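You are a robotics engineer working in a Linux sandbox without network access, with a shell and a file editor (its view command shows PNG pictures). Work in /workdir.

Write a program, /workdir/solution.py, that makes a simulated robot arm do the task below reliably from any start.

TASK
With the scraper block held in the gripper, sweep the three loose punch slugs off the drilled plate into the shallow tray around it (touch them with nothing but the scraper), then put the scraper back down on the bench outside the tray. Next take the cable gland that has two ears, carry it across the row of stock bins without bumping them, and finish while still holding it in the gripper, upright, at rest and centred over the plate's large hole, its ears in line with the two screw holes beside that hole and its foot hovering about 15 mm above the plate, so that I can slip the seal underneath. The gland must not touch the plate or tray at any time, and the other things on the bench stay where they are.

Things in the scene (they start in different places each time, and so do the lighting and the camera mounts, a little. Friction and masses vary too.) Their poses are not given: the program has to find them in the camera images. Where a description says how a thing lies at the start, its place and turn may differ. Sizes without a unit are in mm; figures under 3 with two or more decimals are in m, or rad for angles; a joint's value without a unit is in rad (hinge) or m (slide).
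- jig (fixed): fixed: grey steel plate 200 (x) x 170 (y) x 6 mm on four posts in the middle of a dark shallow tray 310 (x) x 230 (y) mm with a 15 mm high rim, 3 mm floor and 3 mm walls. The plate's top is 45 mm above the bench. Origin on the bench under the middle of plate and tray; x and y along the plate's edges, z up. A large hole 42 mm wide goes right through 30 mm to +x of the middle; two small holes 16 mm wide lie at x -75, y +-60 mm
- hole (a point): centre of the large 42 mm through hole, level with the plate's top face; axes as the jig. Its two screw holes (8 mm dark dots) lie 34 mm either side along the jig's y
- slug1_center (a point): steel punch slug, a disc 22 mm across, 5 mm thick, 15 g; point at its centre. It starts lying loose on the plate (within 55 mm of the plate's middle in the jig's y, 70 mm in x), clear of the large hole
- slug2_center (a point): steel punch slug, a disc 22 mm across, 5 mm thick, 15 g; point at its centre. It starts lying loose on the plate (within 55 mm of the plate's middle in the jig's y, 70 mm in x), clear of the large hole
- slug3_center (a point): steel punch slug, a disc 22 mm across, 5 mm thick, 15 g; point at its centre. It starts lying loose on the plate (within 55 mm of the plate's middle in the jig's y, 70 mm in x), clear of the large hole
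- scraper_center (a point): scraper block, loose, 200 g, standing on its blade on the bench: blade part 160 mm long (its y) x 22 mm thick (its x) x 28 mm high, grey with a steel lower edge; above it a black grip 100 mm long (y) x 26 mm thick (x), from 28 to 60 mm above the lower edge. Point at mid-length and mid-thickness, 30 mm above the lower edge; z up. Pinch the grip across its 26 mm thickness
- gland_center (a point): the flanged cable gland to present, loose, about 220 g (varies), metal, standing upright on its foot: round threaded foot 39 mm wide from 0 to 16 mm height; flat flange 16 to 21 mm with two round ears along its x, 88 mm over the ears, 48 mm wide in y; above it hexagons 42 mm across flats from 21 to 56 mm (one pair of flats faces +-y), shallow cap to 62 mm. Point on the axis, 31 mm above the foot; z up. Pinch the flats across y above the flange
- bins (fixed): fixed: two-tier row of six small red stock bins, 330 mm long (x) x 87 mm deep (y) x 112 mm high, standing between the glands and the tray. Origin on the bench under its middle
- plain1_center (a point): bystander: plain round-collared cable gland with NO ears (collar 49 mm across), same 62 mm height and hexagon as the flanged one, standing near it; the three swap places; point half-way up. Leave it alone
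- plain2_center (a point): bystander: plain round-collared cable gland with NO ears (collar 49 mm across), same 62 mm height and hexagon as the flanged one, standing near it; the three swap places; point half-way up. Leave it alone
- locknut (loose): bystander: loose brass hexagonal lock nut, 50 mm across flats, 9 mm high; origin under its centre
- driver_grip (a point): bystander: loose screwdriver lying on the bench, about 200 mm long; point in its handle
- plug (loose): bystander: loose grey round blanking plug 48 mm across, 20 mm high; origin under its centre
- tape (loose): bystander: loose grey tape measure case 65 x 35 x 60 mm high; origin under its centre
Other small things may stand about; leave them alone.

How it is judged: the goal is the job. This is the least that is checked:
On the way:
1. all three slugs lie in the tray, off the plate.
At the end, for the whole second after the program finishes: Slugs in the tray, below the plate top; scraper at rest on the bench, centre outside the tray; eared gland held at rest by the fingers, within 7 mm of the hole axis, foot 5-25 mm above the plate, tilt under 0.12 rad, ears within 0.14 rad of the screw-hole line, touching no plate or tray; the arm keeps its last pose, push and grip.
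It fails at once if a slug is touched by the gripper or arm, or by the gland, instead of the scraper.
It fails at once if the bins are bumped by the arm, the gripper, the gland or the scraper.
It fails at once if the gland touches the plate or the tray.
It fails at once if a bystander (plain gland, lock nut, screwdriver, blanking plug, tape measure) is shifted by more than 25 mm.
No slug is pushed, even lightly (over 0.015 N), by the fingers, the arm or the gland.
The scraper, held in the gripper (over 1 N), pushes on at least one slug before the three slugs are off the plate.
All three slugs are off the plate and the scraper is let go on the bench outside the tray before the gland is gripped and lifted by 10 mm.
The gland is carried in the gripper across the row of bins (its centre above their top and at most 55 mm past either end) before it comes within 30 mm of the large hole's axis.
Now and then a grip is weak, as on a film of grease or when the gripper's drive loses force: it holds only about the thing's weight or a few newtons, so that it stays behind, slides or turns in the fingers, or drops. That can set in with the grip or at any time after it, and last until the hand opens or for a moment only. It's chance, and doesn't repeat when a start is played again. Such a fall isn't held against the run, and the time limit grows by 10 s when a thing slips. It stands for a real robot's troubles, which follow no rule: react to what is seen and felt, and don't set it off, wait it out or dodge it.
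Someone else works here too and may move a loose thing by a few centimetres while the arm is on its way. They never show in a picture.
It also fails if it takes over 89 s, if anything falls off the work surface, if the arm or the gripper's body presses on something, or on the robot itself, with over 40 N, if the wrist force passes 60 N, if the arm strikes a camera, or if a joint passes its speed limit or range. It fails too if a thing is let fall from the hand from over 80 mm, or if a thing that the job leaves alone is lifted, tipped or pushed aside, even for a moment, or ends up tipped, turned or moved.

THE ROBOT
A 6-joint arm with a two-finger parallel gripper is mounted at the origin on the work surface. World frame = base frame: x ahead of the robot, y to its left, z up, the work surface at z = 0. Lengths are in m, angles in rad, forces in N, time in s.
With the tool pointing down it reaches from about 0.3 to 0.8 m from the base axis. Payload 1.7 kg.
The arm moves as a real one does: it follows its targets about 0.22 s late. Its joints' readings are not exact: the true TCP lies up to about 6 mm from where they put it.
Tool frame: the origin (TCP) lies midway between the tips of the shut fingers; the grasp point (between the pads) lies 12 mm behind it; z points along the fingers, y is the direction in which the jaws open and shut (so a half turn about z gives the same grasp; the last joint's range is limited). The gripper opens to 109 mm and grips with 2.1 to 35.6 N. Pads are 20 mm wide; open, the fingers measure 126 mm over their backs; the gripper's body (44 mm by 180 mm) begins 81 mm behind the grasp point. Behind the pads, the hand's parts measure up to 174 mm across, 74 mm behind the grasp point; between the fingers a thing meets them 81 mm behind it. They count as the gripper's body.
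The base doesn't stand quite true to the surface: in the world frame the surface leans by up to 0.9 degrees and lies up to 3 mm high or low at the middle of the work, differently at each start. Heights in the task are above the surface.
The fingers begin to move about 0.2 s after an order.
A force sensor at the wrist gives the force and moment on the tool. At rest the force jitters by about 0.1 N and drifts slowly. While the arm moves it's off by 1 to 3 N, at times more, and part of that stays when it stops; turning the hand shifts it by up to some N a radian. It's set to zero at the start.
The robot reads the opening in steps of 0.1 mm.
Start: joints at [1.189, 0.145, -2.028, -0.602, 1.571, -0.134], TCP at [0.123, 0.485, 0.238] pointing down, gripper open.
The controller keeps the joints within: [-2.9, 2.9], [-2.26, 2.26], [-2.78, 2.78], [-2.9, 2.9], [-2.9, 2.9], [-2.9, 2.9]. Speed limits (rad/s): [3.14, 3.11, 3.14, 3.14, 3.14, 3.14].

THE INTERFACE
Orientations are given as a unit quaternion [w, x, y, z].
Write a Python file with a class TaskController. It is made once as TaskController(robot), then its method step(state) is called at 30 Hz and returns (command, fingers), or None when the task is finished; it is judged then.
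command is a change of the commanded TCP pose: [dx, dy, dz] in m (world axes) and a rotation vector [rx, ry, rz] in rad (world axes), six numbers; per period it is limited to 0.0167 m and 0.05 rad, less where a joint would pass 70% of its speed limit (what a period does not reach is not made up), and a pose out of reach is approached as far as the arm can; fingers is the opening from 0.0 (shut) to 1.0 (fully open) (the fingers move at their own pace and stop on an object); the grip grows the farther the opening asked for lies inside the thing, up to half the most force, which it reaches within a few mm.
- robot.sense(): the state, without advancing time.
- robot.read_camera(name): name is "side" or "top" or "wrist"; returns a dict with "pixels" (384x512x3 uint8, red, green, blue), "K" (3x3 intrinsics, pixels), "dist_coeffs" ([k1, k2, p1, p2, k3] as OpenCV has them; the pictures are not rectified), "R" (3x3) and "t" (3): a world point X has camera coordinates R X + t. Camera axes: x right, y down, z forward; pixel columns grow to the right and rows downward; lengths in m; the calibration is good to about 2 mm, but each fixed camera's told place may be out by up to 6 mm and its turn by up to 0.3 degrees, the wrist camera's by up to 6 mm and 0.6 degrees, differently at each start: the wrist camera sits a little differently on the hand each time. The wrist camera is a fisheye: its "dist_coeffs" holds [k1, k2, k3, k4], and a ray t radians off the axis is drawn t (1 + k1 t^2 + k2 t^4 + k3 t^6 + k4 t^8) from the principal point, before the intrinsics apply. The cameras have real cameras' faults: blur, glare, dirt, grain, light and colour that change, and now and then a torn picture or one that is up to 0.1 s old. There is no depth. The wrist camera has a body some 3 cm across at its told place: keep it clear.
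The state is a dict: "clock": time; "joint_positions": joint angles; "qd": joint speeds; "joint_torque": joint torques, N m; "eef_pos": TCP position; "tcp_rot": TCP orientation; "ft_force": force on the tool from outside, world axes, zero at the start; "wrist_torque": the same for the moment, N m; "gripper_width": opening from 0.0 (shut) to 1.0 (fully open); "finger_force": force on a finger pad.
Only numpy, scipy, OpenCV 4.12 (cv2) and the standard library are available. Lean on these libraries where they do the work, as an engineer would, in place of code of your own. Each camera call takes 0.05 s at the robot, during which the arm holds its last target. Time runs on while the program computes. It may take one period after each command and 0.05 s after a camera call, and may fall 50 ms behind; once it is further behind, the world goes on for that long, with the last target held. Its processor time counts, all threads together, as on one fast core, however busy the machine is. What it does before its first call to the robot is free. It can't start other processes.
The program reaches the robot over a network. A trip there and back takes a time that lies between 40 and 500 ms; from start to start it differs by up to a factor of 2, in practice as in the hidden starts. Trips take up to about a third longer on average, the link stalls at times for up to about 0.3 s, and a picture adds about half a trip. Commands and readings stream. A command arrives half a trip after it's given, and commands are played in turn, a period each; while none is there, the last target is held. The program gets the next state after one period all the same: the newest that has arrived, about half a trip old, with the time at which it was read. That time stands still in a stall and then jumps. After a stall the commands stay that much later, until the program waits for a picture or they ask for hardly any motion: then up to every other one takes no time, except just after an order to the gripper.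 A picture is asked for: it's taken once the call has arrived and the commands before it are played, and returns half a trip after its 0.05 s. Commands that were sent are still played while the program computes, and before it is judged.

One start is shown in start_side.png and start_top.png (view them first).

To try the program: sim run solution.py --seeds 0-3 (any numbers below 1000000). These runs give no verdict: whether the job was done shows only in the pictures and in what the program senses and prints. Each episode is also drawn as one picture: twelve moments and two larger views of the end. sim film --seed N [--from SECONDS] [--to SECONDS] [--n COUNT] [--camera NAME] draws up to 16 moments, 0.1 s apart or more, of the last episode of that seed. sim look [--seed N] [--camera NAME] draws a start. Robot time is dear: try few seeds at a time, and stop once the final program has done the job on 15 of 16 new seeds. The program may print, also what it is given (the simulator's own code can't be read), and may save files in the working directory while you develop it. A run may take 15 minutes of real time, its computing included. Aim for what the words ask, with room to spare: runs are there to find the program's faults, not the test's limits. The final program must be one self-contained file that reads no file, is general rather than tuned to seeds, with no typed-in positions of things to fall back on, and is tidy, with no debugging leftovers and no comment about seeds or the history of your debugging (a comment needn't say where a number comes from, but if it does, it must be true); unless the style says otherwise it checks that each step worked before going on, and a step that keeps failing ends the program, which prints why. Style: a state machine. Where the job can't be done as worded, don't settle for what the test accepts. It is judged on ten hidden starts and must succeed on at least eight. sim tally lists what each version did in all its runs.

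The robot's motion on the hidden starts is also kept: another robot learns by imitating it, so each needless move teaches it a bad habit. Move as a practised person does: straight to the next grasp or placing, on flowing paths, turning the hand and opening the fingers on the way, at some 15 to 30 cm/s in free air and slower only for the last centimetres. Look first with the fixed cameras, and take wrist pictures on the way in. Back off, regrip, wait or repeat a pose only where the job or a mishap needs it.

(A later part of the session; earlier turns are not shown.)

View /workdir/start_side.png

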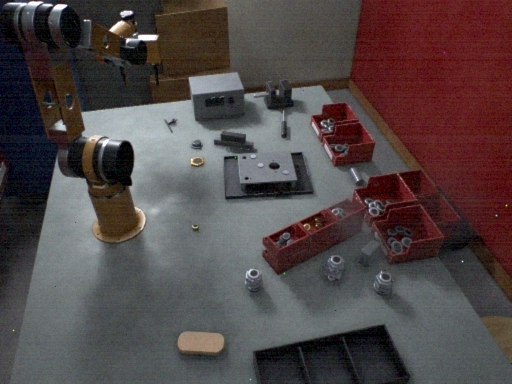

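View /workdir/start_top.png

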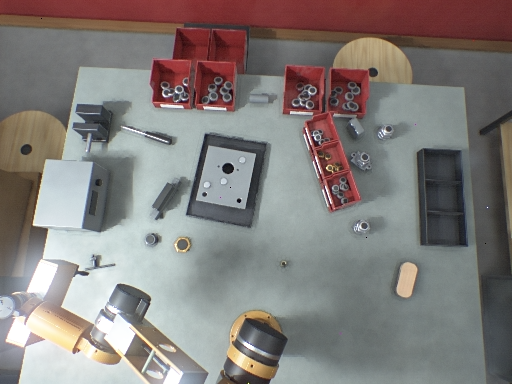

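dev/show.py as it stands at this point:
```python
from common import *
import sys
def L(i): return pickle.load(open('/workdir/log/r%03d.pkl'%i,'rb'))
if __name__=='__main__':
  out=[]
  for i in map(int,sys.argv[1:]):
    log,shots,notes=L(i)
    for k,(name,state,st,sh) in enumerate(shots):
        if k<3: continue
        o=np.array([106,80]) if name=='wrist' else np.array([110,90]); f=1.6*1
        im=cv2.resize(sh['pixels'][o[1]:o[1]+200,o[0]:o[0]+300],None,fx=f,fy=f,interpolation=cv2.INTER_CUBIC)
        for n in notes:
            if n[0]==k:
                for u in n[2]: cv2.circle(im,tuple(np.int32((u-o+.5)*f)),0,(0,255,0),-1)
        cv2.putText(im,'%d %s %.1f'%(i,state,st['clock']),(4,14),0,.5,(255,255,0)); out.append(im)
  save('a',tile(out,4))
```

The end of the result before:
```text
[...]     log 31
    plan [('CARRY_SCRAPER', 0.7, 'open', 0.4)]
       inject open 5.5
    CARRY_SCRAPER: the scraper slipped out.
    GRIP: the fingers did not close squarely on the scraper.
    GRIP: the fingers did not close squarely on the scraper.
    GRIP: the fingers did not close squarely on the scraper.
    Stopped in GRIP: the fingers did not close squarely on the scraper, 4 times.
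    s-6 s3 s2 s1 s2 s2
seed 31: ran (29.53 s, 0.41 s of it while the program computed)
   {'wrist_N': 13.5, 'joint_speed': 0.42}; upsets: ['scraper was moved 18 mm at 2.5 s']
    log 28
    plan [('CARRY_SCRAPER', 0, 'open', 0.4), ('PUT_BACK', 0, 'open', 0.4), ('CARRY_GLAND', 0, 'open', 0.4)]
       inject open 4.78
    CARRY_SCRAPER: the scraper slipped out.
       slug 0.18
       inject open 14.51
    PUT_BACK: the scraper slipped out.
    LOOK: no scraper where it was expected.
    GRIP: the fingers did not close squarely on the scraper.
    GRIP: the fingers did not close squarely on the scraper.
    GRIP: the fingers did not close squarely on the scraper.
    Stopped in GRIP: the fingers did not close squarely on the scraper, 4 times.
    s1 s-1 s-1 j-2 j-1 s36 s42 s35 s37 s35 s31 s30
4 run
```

```bash
cd /workdir/dev; python3 show.py 28 31; python3 plot.py 28 13 20 30 3 12
```

View /workdir/pics/a.png

View /workdir/pics/b.png

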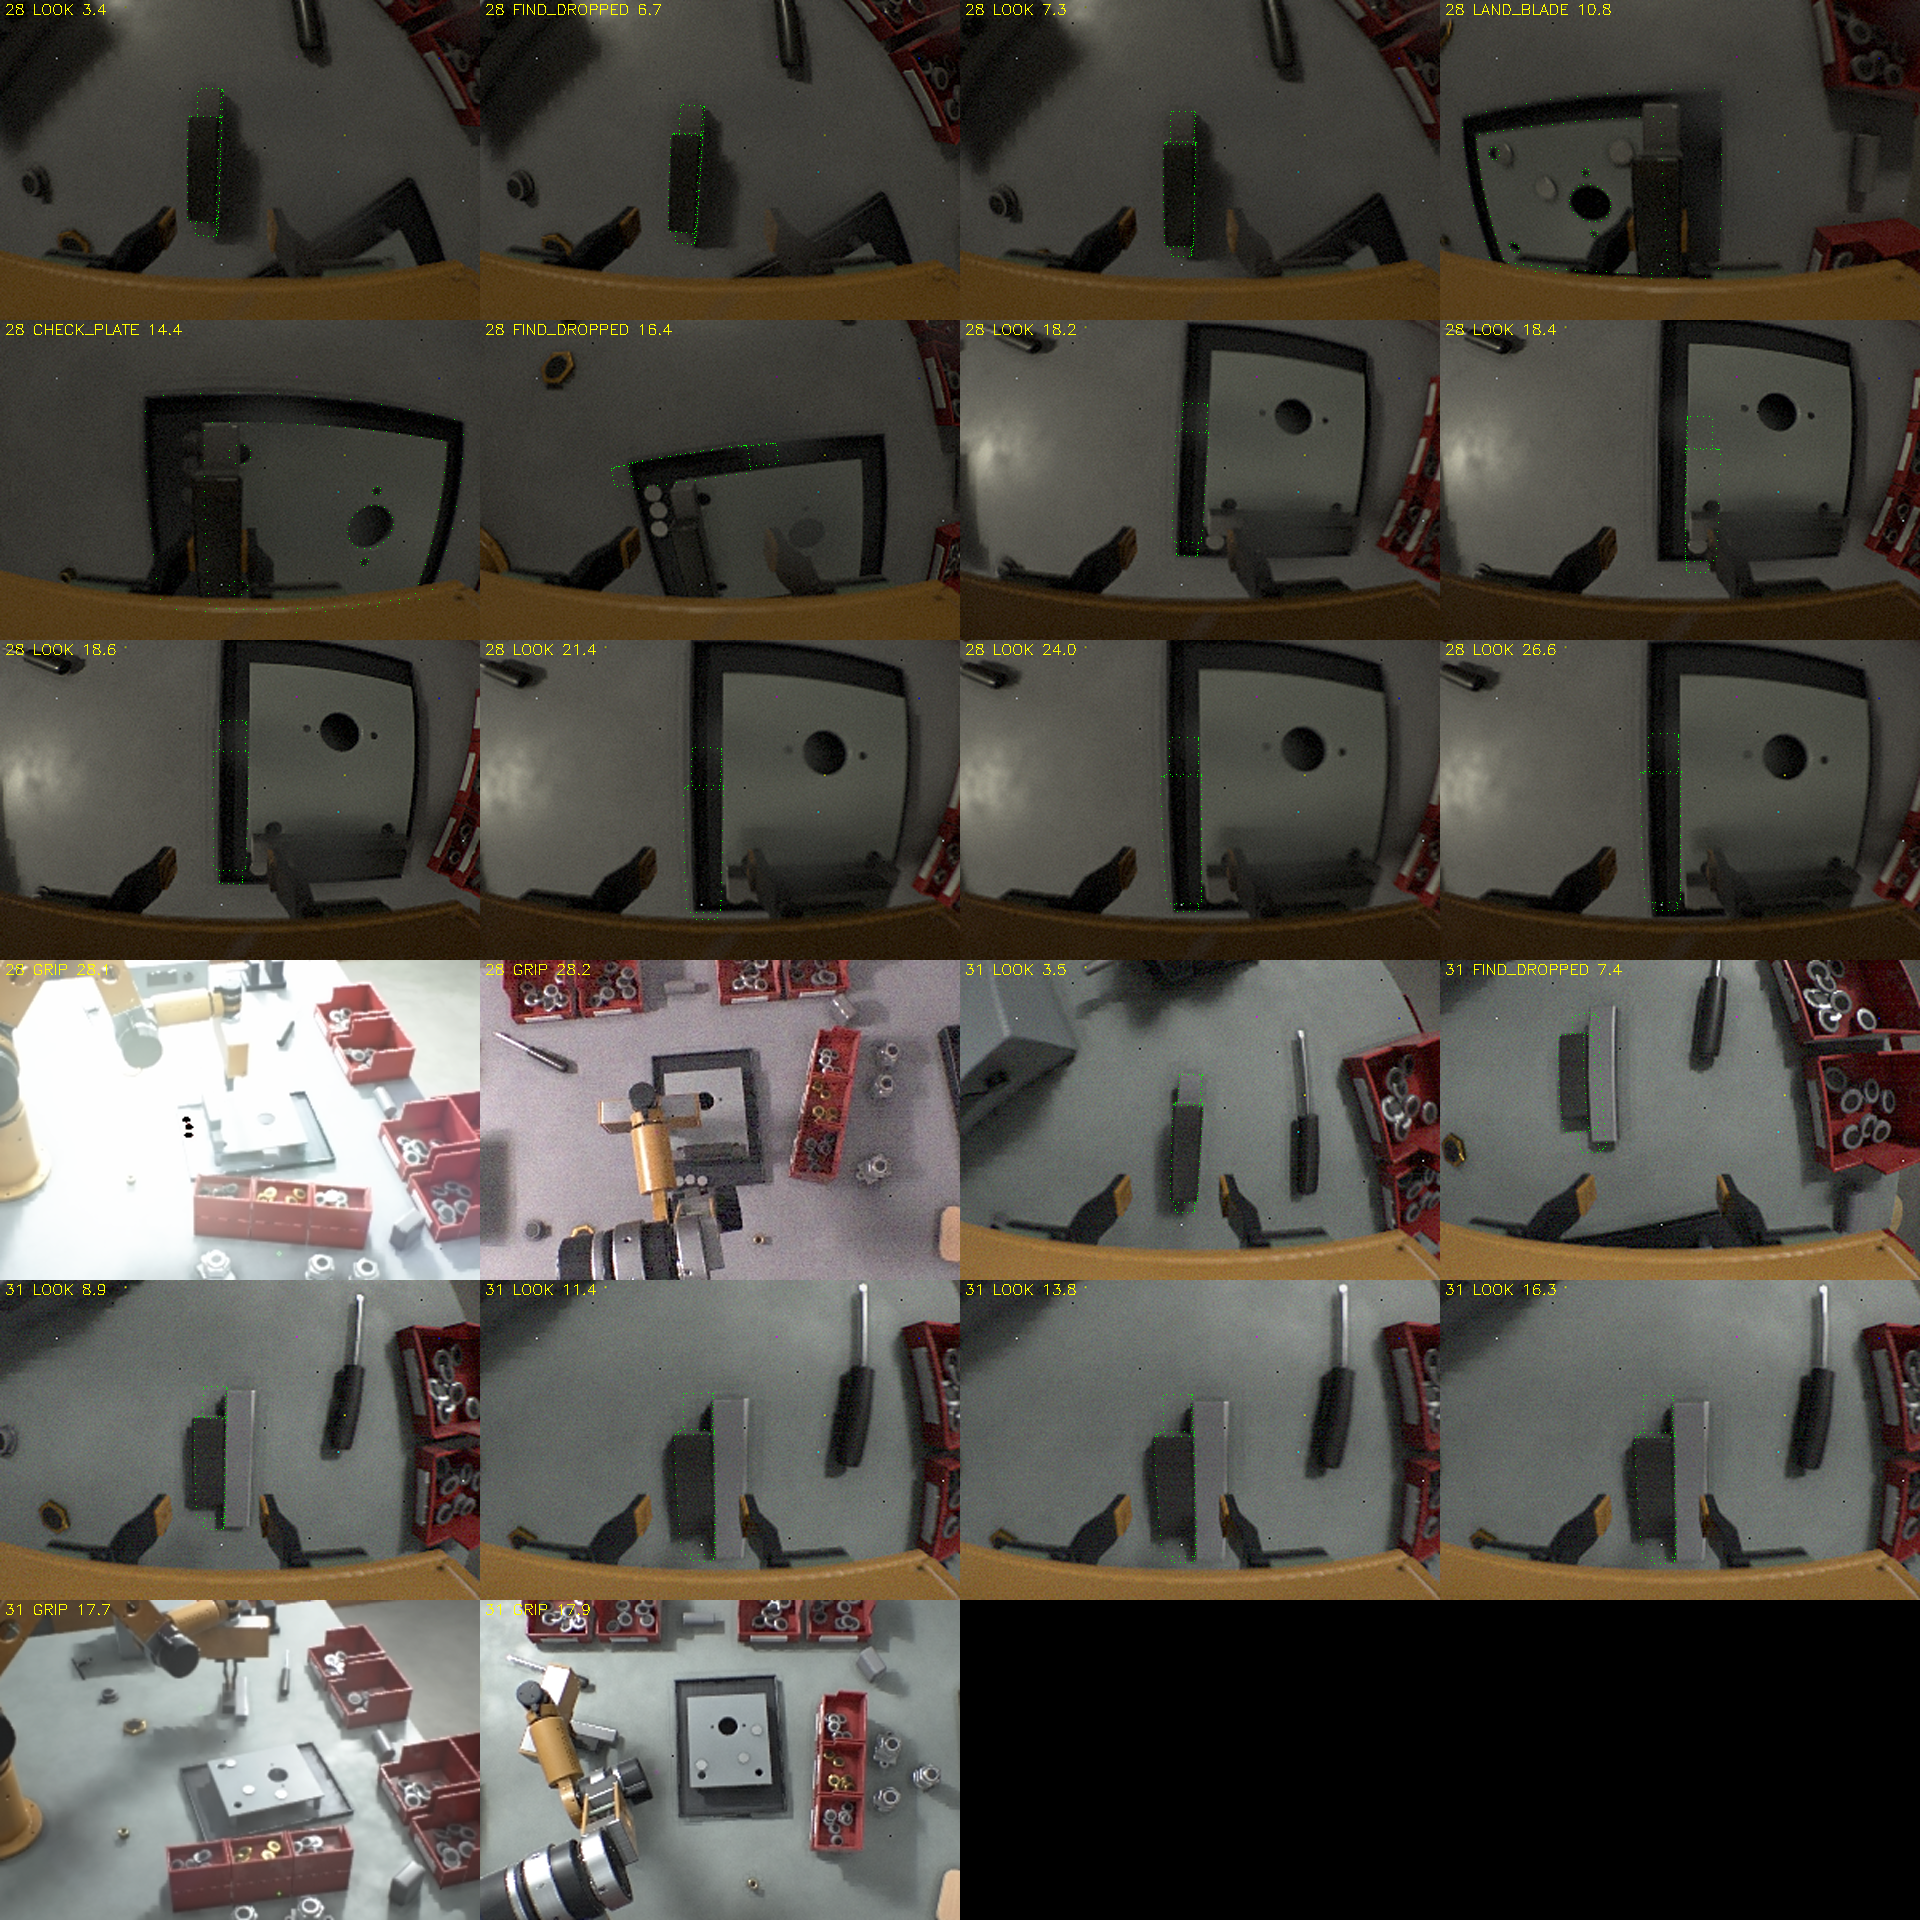

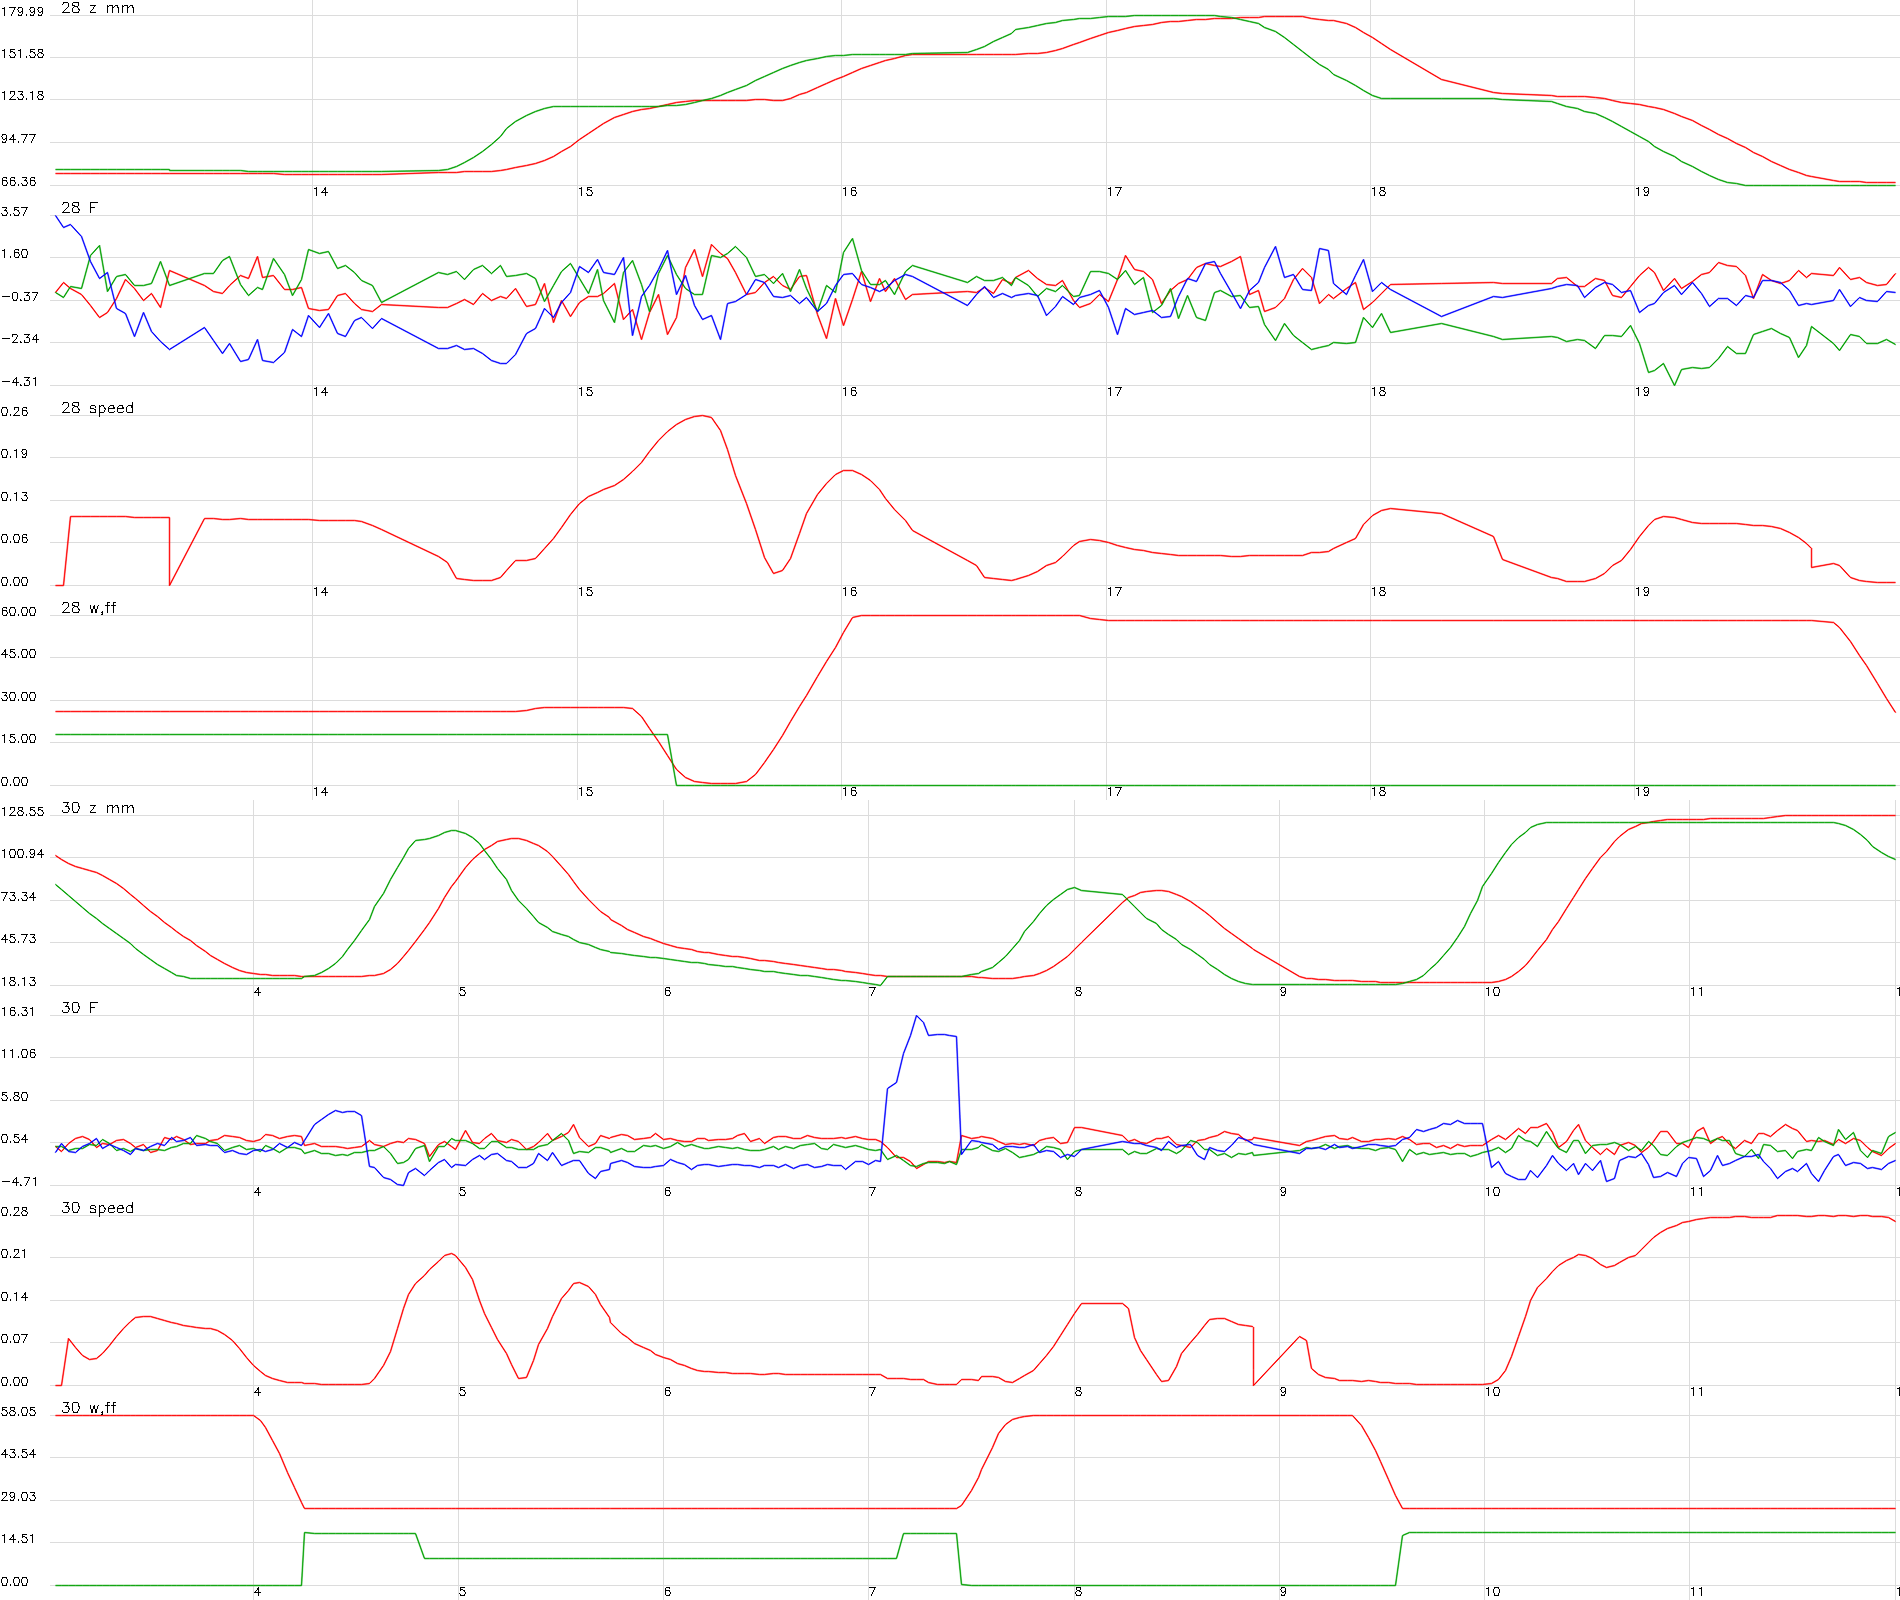

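```bash
cd /workdir/dev; python3 - <<'E'
from show import *
np.set_printoptions(precision=1,suppress=True,linewidth=220)
for i in list(range(16,31)):
    log,shots,notes=L(i); S=np.array([l[3] for l in log]); fz=np.array([l[0]['ft_force'][2] for l in log]); z=np.array([l[0]['eef_pos'][2] for l in log])*1e3
    k=np.flatnonzero(S=='SWEEP'); k=k[k<k[0]+80]; c=np.flatnonzero(S=='CARRY_SCRAPER')[-30:]
    print(i,'carry %.1f pre %.1f'%(np.median(fz[c]),np.median(fz[k[0]-12:k[0]-2])),'F',np.array([fz[k[j:j+9]].mean() for j in range(0,len(k),9)]),'z',z[k[::9]]-z[k[0]])
E
```

```text
16 carry -2.2 pre -1.8 F [12.5  8.9  6.9  3.6  1.1 -0.8 -1.  -1.1] z [ 0.   0.  -0.1 -0.3 -0.3 -0.2 -0.2 -0.4]
17 carry -1.4 pre -1.6 F [10.7  4.5  2.   2.8  1.6  1.9  1.3  1.4] z [0.  0.1 0.1 0.2 0.3 0.4 0.6 0.7]
18 carry -2.9 pre -2.0 F [ 9.6  8.8  6.9  3.9  0.9  0.  -0.   0.7] z [ 0.   0.  -0.1 -0.  -0.   0.1  0.1  0.1]
19 carry -2.3 pre -2.3 F [13.5  8.6  7.8  6.4  3.9 -0.5 -1.7 -1.1] z [0.  0.1 0.1 0.3 0.5 0.8 1.3 1.6]
20 carry -2.0 pre -2.6 F [11.4  9.3  6.3  3.9 -0.1 -0.4 -0.4 -0.9] z [ 0.   0.  -0.1 -0.1 -0.2 -0.2 -0.2 -0.3]
21 carry -2.3 pre -2.1 F [14.3  8.9  7.4  6.4  3.9  2.   0.8  2.8] z [0.  0.  0.4 0.9 1.4 2.  2.6 3.2]
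22 carry -1.7 pre -2.2 F [ 8.1 10.4  9.   7.2  4.5  1.9  1.2  1. ] z [0.  0.  0.2 0.6 1.  1.4 1.7 2.1]
23 carry -1.1 pre -2.7 F [13.1 10.9  5.8  3.7  0.6 -1.9 -2.  -1.5] z [ 0.  -0.2 -0.2 -0.2 -0.3 -0.2 -0.  -0.1]
24 carry -2.3 pre -2.0 F [ 9.3  4.9  2.5  1.8  1.  -0.7 -0.2 -0.7] z [ 0.  -0.  -0.1 -0.1 -0.2 -0.2 -0.3 -0.4]
25 carry -1.5 pre -1.7 F [8.6 7.5 4.9 5.5 4.1 2.3 1.2 2.2 3.7] z [ 0.  -0.   0.2  0.7  0.8  1.7  2.2  2.7  3.2]
26 carry -2.4 pre -2.2 F [7.7 4.5 3.2 2.3 2.  1.8 2.  1.5] z [0.  0.1 0.2 0.5 0.8 1.1 1.4 1.7]
27 carry -2.4 pre -2.1 F [ 9.4 11.5  7.6  5.1  1.4 -0.4 -1.3 -1. ] z [ 0.   0.   0.  -0.1 -0.2 -0.2 -0.  -0.1]
28 carry -2.4 pre -2.4 F [10.7  8.2  6.1  3.8 -0.7 -2.6 -2.3 -1.5] z [ 0.   0.  -0.1 -0.3 -0.4 -0.5 -0.6 -0.9]
29 carry -2.2 pre -2.3 F [10.4  8.2  6.3  3.1  1.2 -0.2 -0.8 -1.1] z [ 0.  -0.  -0.  -0.1 -0.1 -0.1 -0.1 -0.2]
30 carry -2.4 pre -2.7 F [12.4  7.   5.6  2.8  0.6  0.5  0.   0.1] z [0.  0.1 0.1 0.2 0.3 0.4 0.6 0.7]
```

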